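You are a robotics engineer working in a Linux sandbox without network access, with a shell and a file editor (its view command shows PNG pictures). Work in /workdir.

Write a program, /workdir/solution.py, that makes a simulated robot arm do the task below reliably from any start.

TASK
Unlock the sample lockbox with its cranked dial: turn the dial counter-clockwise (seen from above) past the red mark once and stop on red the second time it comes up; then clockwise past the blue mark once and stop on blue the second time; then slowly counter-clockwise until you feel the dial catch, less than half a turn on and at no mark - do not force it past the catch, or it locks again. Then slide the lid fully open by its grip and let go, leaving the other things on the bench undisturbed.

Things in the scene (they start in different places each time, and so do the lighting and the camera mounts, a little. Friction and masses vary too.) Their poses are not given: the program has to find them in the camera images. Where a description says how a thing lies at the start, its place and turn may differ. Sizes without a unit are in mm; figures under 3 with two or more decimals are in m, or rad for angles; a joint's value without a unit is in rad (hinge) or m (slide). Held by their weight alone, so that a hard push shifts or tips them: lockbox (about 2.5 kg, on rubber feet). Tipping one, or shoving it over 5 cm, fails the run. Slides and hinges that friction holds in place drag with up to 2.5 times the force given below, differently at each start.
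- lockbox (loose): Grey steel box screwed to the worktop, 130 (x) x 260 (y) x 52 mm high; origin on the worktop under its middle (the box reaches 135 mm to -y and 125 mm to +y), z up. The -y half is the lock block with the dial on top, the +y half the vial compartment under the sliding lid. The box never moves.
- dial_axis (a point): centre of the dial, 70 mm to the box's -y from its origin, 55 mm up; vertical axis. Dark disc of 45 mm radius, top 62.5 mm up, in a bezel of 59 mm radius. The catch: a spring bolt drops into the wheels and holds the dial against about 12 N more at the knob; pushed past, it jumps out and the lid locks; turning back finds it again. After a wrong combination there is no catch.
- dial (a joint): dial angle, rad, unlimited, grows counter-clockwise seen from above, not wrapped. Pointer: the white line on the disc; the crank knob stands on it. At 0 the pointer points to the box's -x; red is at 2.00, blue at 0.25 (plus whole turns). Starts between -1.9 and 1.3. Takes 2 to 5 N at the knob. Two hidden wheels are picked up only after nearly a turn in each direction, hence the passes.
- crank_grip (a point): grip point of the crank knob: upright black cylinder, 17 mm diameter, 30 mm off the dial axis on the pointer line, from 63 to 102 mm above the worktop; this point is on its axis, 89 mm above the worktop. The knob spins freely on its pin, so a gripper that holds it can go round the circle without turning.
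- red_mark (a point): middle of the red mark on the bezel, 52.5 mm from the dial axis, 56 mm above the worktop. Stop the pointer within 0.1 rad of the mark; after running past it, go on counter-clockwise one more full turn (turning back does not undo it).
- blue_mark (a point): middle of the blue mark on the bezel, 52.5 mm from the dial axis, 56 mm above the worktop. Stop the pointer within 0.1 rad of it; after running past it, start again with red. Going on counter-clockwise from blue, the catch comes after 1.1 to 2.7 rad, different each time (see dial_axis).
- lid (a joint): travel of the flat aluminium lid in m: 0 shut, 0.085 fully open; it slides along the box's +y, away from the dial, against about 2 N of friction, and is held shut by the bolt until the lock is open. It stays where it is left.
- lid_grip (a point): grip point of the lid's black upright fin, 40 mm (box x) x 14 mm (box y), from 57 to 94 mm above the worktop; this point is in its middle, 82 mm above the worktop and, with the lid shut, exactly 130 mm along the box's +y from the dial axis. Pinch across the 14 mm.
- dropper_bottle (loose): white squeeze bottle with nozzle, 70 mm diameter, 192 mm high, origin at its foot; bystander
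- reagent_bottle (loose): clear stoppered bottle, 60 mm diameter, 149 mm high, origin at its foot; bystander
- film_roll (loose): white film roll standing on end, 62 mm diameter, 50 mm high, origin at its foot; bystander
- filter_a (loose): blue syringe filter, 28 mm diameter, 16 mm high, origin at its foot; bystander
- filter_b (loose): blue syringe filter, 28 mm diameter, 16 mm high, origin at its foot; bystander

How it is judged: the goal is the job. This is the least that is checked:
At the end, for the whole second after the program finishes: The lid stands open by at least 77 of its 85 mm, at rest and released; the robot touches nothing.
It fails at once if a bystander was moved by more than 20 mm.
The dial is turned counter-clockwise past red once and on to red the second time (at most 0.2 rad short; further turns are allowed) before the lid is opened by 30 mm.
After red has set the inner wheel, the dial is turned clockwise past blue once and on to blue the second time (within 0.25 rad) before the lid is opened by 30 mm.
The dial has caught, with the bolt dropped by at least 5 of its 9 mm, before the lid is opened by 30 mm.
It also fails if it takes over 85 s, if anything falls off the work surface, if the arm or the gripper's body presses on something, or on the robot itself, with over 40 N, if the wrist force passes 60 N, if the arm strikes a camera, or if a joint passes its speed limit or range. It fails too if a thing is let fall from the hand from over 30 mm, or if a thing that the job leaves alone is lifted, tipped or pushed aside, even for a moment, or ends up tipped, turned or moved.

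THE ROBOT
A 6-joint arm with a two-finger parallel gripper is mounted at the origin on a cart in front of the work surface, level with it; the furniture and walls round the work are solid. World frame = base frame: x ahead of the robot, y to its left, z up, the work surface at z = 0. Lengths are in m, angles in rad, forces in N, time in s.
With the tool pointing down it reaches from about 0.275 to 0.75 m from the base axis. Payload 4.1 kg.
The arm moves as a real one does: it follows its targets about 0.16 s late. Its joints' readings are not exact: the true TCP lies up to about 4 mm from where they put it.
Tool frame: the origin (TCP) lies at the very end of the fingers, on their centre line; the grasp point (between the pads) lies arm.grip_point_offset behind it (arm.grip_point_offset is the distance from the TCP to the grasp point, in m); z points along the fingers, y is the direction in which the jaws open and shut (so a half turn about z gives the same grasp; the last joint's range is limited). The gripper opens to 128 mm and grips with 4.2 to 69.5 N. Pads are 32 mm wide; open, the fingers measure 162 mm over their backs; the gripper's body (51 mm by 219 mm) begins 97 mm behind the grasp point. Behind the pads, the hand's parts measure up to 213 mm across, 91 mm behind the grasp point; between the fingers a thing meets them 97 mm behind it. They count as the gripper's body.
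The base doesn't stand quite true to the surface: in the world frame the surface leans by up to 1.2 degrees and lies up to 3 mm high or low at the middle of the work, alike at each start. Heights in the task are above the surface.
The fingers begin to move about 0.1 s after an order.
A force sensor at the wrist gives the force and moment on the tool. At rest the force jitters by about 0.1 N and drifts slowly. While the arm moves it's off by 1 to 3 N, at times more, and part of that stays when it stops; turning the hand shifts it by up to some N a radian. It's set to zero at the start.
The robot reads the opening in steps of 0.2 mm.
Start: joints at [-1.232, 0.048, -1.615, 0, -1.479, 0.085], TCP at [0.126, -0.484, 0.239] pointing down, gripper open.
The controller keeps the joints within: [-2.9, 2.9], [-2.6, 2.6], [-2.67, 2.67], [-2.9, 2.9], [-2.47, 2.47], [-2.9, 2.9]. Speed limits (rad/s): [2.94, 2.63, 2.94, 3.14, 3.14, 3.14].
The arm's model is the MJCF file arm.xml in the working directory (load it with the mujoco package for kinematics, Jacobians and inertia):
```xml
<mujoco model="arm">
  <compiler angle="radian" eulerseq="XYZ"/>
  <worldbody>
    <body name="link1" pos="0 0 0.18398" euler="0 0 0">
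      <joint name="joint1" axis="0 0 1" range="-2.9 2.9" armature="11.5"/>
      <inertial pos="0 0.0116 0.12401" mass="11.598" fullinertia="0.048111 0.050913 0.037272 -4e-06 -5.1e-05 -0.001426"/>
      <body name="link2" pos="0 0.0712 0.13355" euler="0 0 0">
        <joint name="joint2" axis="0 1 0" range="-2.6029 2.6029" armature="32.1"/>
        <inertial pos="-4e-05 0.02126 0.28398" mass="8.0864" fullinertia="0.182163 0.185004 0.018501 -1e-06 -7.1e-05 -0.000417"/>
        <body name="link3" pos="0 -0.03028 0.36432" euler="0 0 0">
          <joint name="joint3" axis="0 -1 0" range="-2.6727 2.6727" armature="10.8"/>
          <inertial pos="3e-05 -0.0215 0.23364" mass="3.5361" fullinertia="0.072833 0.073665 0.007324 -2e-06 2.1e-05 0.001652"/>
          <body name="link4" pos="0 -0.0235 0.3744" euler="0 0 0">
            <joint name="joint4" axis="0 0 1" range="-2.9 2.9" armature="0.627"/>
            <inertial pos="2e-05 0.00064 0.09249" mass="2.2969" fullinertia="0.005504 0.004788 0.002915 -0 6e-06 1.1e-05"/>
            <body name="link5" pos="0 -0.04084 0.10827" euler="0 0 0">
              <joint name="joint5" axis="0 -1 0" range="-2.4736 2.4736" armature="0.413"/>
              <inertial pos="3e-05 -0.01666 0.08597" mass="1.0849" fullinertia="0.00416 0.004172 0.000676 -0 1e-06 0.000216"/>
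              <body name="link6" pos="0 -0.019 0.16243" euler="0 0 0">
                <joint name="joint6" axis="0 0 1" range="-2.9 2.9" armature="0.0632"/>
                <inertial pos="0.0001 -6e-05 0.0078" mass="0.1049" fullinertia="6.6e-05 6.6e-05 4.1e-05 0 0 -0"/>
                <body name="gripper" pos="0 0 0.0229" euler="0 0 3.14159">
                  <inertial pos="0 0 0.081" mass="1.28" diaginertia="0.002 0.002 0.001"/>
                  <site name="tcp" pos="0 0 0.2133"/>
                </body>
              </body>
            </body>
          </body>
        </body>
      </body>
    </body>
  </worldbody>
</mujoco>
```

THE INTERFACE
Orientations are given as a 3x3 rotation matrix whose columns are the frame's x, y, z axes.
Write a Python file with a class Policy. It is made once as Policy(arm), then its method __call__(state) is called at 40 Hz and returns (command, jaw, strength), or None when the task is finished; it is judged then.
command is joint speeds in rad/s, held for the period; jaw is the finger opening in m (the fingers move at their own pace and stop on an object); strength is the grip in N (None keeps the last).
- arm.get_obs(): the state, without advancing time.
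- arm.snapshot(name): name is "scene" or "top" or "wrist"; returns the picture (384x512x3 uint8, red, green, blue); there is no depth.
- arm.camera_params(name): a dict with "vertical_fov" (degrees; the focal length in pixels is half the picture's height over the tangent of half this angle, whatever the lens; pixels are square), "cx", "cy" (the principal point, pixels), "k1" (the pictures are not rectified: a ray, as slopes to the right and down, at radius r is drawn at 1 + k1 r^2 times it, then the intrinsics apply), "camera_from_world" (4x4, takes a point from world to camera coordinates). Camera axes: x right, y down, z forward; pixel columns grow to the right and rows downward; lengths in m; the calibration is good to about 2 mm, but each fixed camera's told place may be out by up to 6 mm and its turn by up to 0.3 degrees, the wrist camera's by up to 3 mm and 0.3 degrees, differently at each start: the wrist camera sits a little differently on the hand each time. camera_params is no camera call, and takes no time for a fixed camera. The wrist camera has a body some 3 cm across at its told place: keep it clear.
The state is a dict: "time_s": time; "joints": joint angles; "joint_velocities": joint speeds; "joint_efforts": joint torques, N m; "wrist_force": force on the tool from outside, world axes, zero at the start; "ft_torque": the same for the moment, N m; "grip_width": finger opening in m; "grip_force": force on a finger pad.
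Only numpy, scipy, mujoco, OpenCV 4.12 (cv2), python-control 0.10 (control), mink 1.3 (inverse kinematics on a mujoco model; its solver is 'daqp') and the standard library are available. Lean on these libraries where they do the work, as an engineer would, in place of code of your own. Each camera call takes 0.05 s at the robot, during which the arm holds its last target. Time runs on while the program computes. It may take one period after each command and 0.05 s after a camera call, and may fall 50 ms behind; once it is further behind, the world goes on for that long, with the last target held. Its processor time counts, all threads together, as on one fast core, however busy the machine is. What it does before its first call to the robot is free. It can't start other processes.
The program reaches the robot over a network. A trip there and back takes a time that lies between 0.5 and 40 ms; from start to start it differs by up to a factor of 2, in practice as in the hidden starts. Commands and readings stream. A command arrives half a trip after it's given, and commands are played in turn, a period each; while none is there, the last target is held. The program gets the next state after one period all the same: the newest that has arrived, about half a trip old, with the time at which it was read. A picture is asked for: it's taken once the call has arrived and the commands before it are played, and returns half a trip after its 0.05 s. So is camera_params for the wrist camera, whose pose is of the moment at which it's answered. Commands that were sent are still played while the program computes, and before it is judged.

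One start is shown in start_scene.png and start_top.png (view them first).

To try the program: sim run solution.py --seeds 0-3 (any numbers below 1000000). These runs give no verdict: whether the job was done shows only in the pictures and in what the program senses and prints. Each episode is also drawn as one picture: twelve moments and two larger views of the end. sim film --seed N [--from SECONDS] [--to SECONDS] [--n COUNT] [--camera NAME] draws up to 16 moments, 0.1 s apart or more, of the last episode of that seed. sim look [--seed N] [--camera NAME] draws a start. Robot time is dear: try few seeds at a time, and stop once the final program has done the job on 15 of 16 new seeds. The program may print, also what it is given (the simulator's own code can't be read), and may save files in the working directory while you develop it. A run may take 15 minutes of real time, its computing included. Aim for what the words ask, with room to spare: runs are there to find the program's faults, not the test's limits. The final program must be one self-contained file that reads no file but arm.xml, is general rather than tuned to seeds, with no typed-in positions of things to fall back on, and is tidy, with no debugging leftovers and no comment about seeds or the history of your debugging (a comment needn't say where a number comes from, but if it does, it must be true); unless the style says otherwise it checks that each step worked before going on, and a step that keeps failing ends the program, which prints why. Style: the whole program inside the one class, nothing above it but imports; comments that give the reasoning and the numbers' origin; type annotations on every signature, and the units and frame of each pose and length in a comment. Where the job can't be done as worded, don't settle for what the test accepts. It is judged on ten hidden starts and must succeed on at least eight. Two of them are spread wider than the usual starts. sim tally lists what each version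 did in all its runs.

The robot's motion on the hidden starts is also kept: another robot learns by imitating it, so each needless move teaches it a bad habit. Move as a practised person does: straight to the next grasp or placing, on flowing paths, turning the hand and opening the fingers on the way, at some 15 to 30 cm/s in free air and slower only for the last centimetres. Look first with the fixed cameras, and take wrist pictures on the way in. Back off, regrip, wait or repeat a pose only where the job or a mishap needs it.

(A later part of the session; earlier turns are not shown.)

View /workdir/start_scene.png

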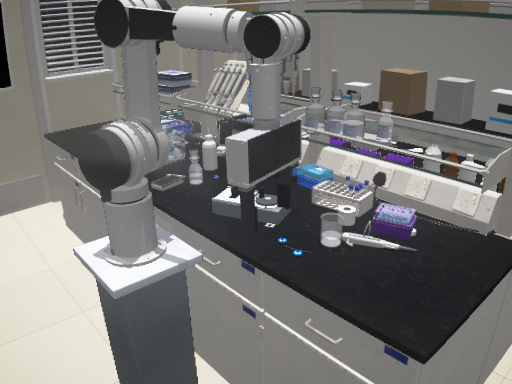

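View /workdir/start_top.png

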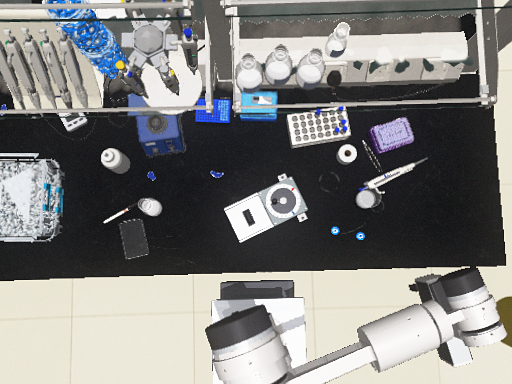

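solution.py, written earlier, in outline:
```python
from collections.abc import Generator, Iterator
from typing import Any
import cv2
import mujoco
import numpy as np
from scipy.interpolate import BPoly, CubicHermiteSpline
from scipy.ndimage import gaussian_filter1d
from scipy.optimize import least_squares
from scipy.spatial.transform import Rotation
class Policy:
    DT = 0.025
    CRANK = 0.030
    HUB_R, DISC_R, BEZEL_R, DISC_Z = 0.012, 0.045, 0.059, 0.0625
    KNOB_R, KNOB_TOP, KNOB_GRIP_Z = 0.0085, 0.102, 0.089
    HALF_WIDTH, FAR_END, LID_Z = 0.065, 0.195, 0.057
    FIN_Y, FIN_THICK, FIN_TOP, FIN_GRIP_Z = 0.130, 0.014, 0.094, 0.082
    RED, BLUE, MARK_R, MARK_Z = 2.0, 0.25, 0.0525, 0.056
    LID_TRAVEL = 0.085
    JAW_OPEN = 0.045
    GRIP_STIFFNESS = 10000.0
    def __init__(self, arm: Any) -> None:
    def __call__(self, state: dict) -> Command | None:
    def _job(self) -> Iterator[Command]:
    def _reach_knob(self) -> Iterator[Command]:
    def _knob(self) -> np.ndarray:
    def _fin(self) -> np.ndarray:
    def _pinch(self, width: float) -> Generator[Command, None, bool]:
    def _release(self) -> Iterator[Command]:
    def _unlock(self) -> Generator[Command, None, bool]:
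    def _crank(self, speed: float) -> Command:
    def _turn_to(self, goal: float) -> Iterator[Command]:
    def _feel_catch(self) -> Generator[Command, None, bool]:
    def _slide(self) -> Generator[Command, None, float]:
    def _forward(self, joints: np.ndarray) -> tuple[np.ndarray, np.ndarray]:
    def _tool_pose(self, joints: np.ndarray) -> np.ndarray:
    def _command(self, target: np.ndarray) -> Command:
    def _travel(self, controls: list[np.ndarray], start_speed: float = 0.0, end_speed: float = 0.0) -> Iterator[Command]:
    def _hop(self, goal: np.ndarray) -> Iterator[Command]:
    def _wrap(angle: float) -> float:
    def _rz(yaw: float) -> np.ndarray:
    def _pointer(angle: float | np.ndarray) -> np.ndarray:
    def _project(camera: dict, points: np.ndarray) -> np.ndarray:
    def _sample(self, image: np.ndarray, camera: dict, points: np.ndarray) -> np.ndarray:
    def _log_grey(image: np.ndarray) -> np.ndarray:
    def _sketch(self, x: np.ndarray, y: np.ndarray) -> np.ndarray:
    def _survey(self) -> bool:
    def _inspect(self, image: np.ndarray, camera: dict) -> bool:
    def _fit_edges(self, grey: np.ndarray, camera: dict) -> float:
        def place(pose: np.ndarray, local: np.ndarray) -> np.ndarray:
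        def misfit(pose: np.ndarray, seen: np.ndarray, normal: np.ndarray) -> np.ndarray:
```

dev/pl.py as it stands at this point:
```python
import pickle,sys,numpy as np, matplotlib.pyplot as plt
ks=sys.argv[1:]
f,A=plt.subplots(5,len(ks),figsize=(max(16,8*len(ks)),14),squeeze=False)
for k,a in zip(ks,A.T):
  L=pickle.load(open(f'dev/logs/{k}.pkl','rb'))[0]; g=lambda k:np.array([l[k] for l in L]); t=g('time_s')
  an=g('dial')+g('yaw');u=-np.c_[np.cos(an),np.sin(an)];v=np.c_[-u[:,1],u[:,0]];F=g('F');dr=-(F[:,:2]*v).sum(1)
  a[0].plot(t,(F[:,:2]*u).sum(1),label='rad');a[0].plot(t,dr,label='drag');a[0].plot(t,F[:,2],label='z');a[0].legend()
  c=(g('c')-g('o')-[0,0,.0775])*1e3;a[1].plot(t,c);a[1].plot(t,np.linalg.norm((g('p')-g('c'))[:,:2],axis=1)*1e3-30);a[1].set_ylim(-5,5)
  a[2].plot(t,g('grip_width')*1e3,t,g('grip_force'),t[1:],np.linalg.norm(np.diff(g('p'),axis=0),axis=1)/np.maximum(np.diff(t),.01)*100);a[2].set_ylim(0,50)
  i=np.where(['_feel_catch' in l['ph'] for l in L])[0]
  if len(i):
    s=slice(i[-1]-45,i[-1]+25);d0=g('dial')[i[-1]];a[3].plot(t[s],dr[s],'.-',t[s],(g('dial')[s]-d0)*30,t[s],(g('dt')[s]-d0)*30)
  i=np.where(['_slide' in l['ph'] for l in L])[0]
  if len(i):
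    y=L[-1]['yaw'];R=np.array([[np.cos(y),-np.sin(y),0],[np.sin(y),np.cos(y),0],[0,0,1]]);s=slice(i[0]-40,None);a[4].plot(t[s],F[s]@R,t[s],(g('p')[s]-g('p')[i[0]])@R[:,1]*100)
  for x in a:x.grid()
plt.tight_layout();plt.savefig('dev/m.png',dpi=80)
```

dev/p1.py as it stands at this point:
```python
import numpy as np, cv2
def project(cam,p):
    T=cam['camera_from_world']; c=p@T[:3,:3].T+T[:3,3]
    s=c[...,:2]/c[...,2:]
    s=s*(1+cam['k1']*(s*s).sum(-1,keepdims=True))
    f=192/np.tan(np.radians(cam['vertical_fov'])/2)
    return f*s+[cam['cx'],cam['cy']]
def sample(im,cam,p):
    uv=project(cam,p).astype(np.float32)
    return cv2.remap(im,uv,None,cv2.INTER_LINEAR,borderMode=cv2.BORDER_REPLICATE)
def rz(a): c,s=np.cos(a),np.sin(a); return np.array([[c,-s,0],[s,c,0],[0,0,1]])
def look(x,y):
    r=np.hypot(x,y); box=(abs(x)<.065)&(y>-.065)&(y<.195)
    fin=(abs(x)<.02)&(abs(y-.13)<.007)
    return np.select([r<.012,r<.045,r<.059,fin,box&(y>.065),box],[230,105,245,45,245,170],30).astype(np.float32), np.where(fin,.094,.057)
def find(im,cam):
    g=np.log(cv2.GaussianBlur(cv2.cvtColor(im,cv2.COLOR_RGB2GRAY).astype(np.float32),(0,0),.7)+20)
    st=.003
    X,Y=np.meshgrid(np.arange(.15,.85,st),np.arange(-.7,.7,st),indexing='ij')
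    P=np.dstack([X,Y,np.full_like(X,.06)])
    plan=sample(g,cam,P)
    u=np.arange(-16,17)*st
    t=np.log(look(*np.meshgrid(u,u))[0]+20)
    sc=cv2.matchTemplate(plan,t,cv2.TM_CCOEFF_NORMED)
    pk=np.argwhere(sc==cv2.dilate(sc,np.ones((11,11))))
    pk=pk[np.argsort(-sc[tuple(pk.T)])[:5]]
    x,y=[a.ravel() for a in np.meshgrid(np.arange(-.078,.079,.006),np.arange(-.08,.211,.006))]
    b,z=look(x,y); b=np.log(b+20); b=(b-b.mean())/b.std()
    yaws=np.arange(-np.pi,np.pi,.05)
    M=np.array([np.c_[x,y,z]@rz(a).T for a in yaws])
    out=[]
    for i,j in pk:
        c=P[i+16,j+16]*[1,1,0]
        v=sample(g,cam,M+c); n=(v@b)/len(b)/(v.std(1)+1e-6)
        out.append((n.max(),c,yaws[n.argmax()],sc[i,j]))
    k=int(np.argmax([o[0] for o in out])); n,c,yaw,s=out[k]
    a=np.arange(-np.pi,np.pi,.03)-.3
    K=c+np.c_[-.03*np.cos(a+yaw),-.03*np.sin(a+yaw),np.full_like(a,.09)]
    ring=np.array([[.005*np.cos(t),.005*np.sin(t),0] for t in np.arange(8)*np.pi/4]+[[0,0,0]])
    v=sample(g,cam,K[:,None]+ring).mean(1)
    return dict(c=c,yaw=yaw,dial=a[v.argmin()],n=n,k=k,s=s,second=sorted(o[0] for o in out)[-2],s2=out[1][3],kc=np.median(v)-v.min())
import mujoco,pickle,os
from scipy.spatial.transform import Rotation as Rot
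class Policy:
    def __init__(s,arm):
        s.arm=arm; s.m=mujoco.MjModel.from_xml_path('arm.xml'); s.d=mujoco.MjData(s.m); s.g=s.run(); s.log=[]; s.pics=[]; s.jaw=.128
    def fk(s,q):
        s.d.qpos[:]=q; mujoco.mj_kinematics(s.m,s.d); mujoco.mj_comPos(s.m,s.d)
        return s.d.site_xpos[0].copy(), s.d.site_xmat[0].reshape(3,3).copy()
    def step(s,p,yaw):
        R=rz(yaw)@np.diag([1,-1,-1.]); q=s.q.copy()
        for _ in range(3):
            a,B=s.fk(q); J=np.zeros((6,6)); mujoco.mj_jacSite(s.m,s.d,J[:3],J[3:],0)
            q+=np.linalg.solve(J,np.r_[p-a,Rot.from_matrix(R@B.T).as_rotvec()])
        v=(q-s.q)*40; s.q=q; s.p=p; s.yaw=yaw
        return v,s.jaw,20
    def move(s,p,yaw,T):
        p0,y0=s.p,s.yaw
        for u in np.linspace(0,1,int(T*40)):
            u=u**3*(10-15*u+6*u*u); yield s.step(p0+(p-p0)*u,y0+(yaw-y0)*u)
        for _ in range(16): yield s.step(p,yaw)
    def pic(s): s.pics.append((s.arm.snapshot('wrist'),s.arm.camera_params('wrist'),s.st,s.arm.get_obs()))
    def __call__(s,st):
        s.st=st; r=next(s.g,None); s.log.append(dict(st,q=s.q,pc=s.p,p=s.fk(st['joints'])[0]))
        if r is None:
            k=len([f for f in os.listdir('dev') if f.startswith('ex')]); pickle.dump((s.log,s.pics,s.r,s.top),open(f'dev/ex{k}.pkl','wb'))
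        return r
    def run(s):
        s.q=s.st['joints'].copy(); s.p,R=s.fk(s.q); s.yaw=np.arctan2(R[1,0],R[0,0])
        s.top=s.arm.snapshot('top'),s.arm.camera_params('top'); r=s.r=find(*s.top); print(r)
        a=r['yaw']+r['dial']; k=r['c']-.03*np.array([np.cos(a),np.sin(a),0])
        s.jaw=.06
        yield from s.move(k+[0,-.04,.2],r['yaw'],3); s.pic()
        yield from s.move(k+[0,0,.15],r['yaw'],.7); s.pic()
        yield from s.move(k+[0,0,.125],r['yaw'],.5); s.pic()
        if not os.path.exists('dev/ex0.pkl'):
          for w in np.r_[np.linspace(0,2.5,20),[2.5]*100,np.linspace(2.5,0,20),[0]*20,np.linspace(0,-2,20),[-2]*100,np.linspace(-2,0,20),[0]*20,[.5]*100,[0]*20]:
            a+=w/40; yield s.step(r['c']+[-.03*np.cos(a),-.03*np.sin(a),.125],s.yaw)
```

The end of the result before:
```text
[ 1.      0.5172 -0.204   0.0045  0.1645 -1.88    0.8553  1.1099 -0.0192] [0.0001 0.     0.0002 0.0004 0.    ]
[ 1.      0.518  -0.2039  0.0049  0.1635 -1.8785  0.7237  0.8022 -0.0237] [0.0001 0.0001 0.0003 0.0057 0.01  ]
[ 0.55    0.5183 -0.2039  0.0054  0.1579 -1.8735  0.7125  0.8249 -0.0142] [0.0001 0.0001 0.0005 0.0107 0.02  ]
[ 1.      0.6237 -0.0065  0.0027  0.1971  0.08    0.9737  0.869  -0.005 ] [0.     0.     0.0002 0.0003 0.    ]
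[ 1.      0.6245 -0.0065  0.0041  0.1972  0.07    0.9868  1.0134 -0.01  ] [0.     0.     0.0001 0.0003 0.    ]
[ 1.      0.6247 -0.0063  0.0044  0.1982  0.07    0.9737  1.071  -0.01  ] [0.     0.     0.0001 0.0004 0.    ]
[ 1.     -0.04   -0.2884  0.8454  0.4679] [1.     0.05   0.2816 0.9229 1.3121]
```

```bash
cd /workdir; cat solution.py dev/wrap.py > dev/t.py; sim run dev/t.py --seeds 0; python dev/pl.py 0
```

View /workdir/dev/m.png

```text
seed 0: ran (23.12 s)
  peaks (forces smoothed over 0.04 s; joint_speed as a share of its limit): {'wrist_N': 18.31, 'joint_speed': 0.22}
  printed:
    True
    stop 0.004244649000368028 [ 2.47552806e-04 -1.81149580e-05  7.77717286e-02]
    stop 0.017103366794532615 [ 0.00018017 -0.00099438  0.07793051]
    catch 1.8867638869856584 2.093204542575928
    lid 0.08474513518625547 10.966277865418222
    log 0
seed 0 drawn, picture: /workdir/pics/film_4_0.png
1 run
```

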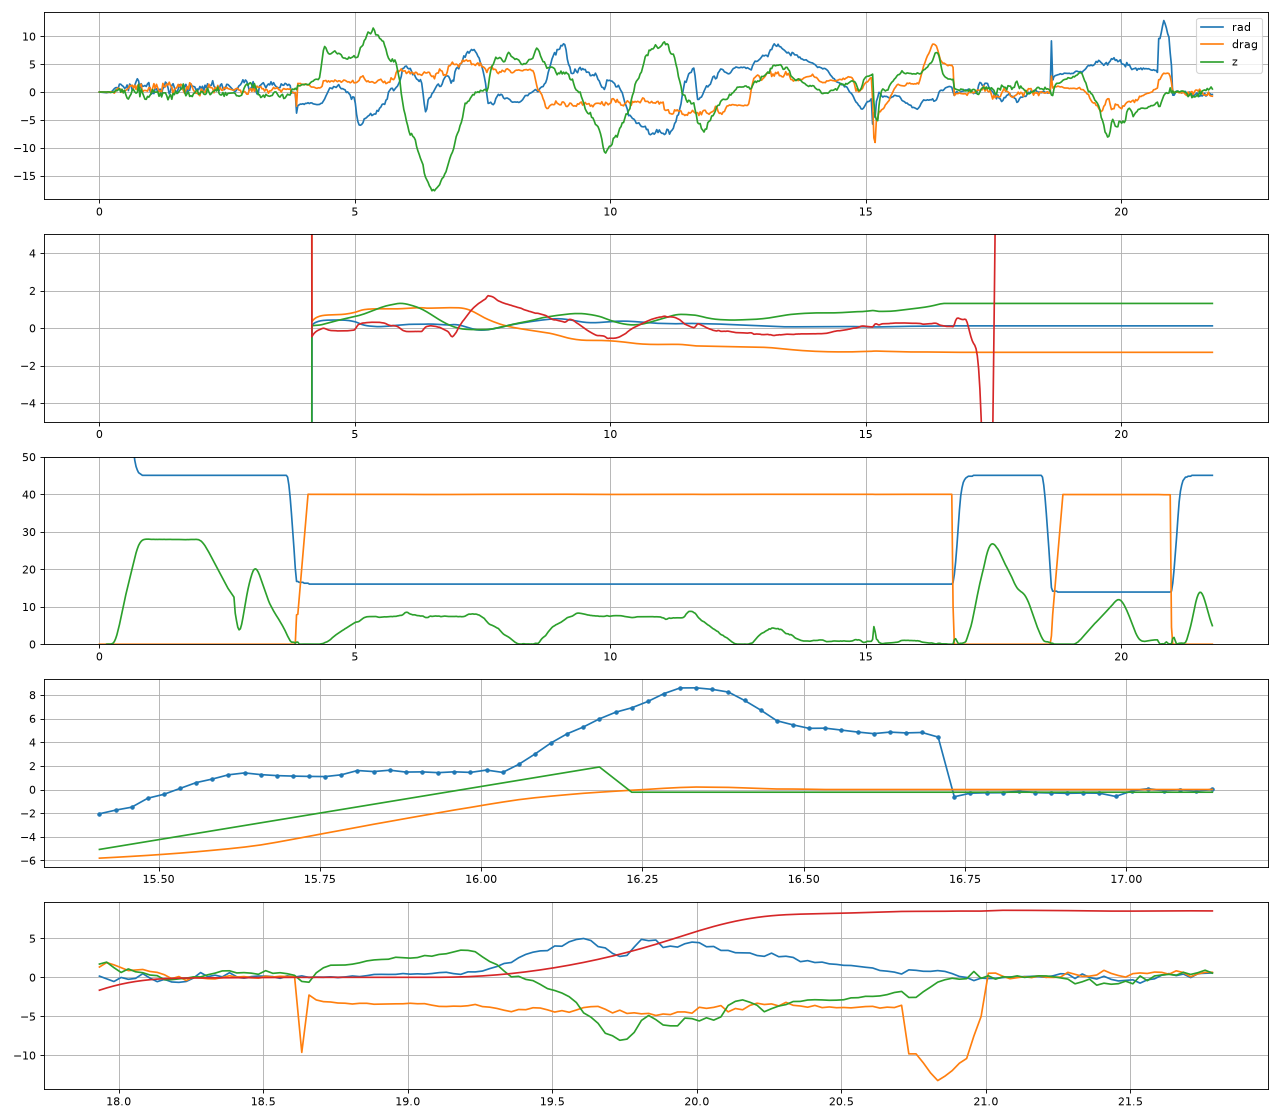

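View /workdir/pics/film_4_0.png

```bash
cd /workdir; cat > dev/c.py <<'E'
import pickle,sys,numpy as np, matplotlib.pyplot as plt
ks=sys.argv[1:]
f,A=plt.subplots(4,len(ks),figsize=(max(16,8*len(ks)),14),squeeze=False)
for k,a in zip(ks,A.T):
  L=[l for l in pickle.load(open(f'dev/logs/{k}.pkl','rb'))[0] if '_unlock' in l['ph']]; g=lambda k:np.array([l[k] for l in L]); t=g('time_s')
  p=g('p');c=g('c')[-1];d=(p-c)[:,:2];r=np.linalg.norm(d,axis=1);u=d/r[:,None];F=g('F');Fr=(F[:,:2]*u).sum(1)
  X=np.c_[u,np.ones(len(u)),Fr];co=np.linalg.lstsq(X,r*1e3-30,rcond=None)[0];print(co,np.std(X@co-r*1e3+30))
  a[0].plot(t,r*1e3-30,t,Fr/10,t,u[:,0],':',t,u[:,1],':')
  X=np.c_[u,np.ones(len(u)),F[:,2]];co=np.linalg.lstsq(X,p[:,2]*1e3,rcond=None)[0];print(co,np.std(X@co-p[:,2]*1e3))
  a[1].plot(t,(p[:,2]-c[2])*1e3,t,F[:,2]/10,t,(g('pc')[:,2]-c[2])*1e3)
  a[2].plot(t,g('joint_velocities')[:,:3]);a[3].plot(t,g('ft_torque'))
  for x in a:x.grid()
plt.tight_layout();plt.savefig('dev/z.png',dpi=80)
E
python dev/c.py 0
```

View /workdir/dev/z.png

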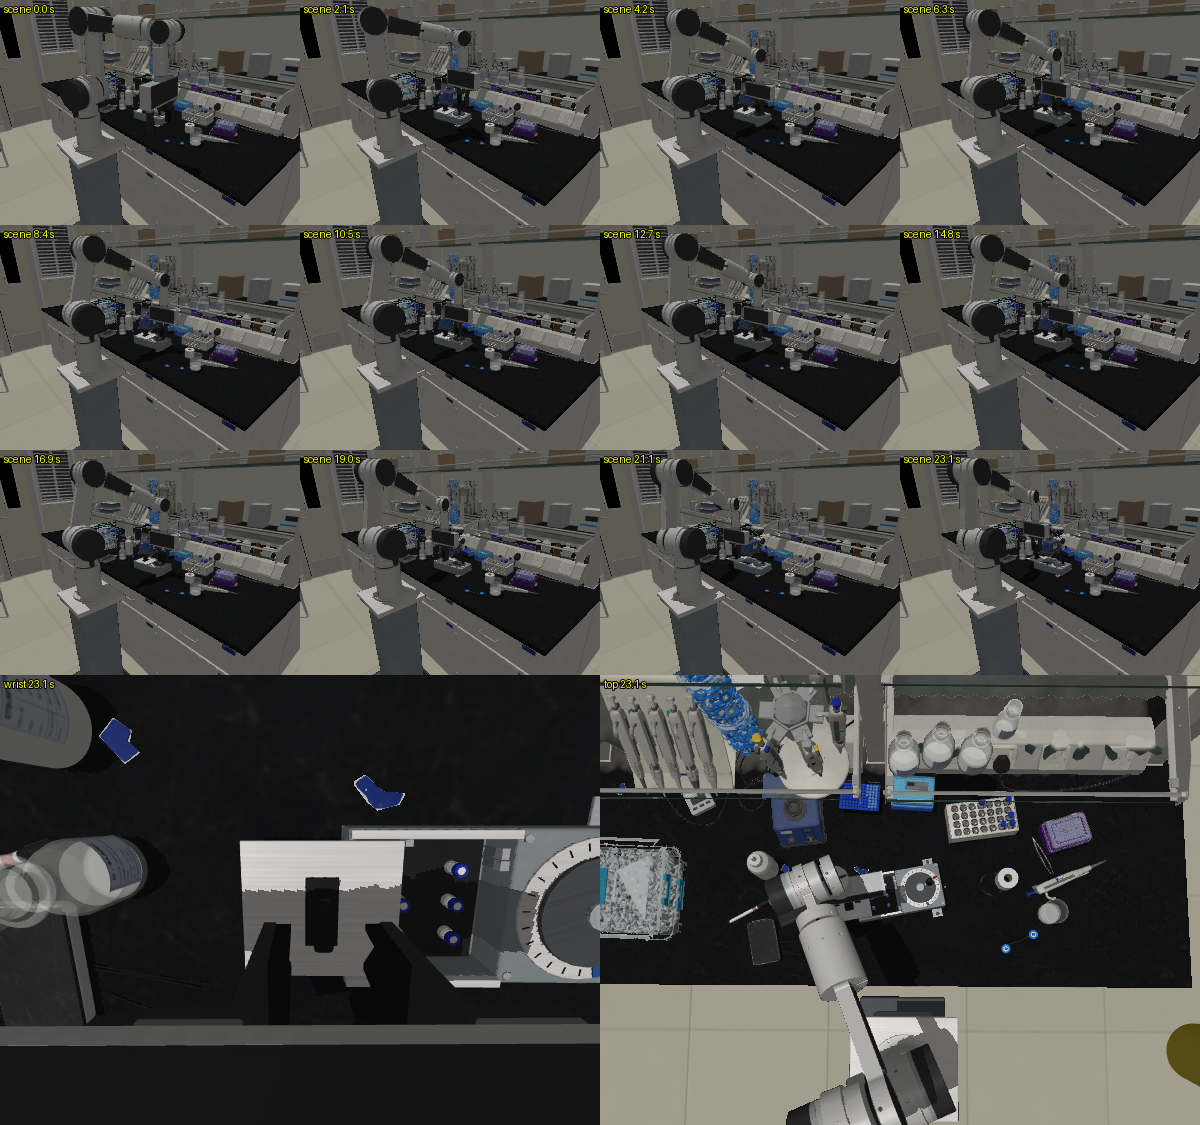

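```text
[0.77869973 0.89043203 0.26291985 0.06384821] 0.5922193618541918
[ 3.16274898e-01 -3.10208994e-01  8.11063369e+01 -2.18353706e-02] 0.027056405620810034
```

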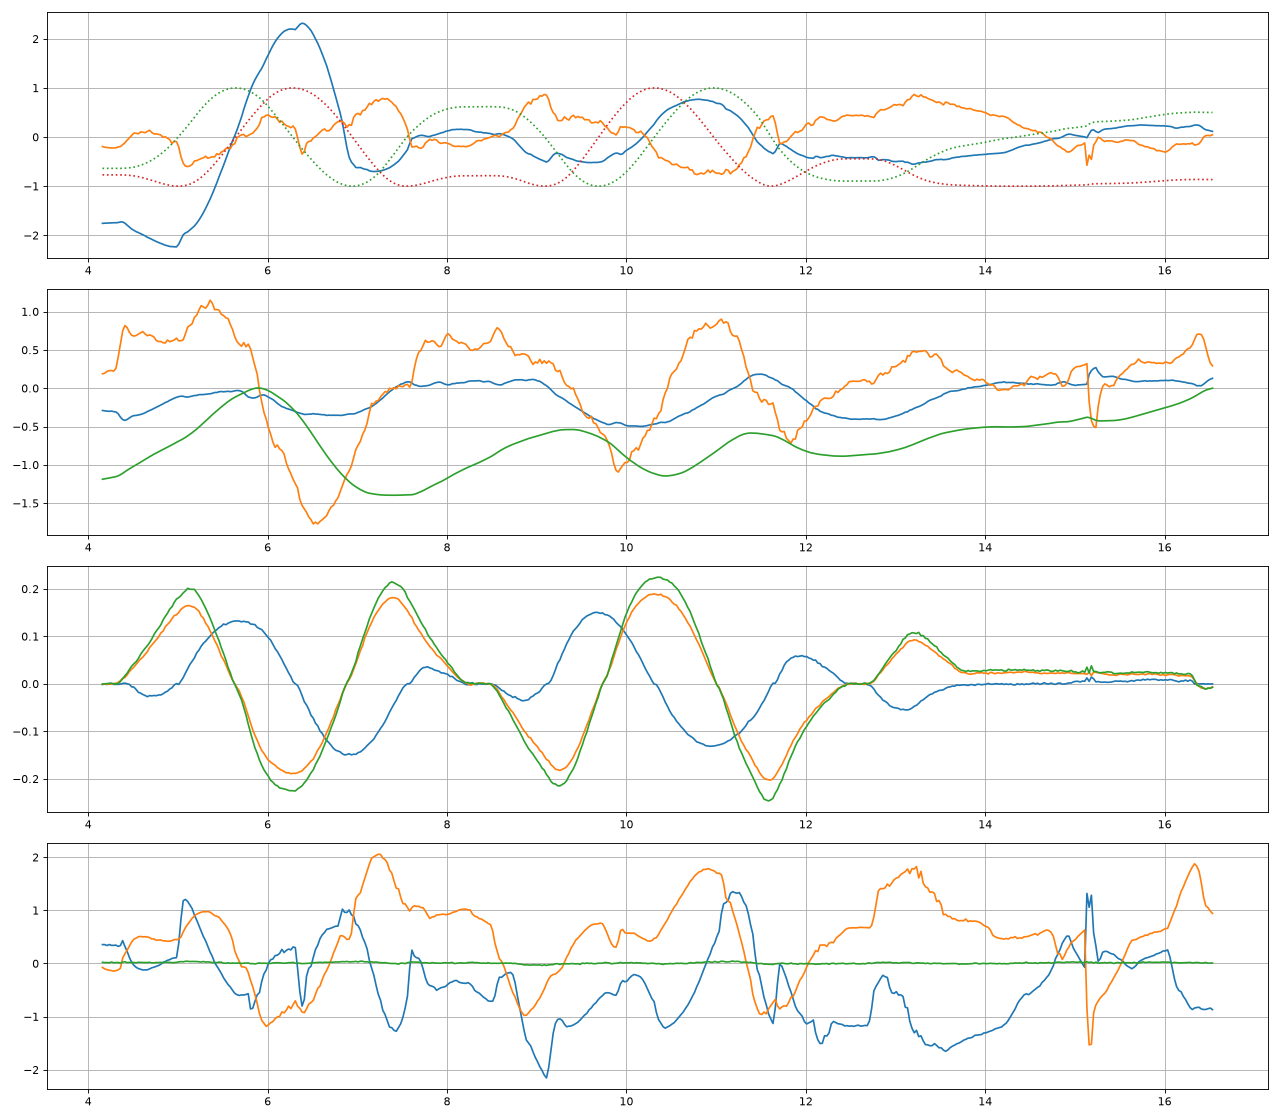

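```bash
cd /workdir; cat > dev/d.py <<'E'
import pickle,numpy as np, matplotlib.pyplot as plt,mujoco
np.set_printoptions(precision=4,suppress=True,linewidth=150)
m=mujoco.MjModel.from_xml_path('arm.xml');d=mujoco.MjData(m)
f,A=plt.subplots(6,2,figsize=(18,14))
for L,a in zip([[l for l in pickle.load(open('dev/ex0.pkl','rb'))[0] if l['time_s']>6.3],[l for l in pickle.load(open('dev/logs/0.pkl','rb'))[0] if '_unlock' in l['ph']]],A.T):
  g=lambda k:np.array([l[k] for l in L]); q=g('joints');tau=[]
  if 'q' in L[0]: qc=g('q')
  else:
    import sys;sys.path.insert(0,'.');from solution import Policy
    class Arm: get_obs=lambda s:L[0]
    P=Policy(Arm());P.hand_yaw=L[0]['yaw'];qc=[]
    for l in L: P._command(l['pc']);qc.append(P.joint_target.copy())
    qc=np.array(qc)
  for l in L:
    d.qpos[:]=l['joints'];mujoco.mj_forward(m,d);J=np.zeros((6,6));mujoco.mj_jacBody(m,d,J[:3],J[3:],m.body('gripper').id);tau.append(J.T@np.r_[l['wrist_force'],l['ft_torque']])
  tau=np.array(tau);v=np.gradient(qc,axis=0)*40;ac=np.gradient(v,axis=0)*40;n=8
  for j in range(6):
    e=(qc[:-n,j]-q[n:,j])*1e3;X=np.c_[np.ones(len(e)),np.tanh(v[:-n,j]/.01),v[:-n,j],ac[:-n,j],tau[n:,j]*('q' not in L[0])];co=np.linalg.lstsq(X,e,rcond=None)[0];print(j,co,np.std(X@co-e));a[j].plot(e);a[j].plot(X@co);a[j].plot(v[:-n,j]*5,':')
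plt.tight_layout();plt.savefig('dev/z.png',dpi=70)
E
python dev/d.py
```

View /workdir/dev/z.png

```text
0 [ 0.0283  0.3938  6.3123 -0.9273  0.    ] 0.2824695992064585
1 [-0.0601  0.5519  3.6041 -0.5072  0.    ] 0.49446120786653924
2 [-1.1462  0.4711  6.3115 -1.7889  0.    ] 0.38577898692721935
3 [0.0764 0.     0.     0.     0.    ] 0.0038371391348960976
4 [-0.0306  0.4607  4.7125 -0.5051  0.    ] 0.20426339762156795
5 [ 0.0306  0.2902  9.3943 -3.2002  0.    ] 0.1814613091309853
0 [-0.0404  0.7277  8.5713 -0.7577 -0.0771] 0.6972430552185188
1 [-0.1247  0.5144 12.4475 -0.1911 -0.0288] 0.8141780937554667
2 [-1.561   0.7119  9.1854 -0.0238 -0.0507] 1.0788285954639076
3 [        0.1066 -30967201.4171   -309671.9049 -77394008.4618        -0.3447] 0.6617902445294002
4 [ -0.5031   1.4477 -13.1733  -4.7769  -0.9979] 0.6064965610881884
5 [-0.1946  0.3539 12.3783 -3.4089 -7.1242] 0.333209919528141
```

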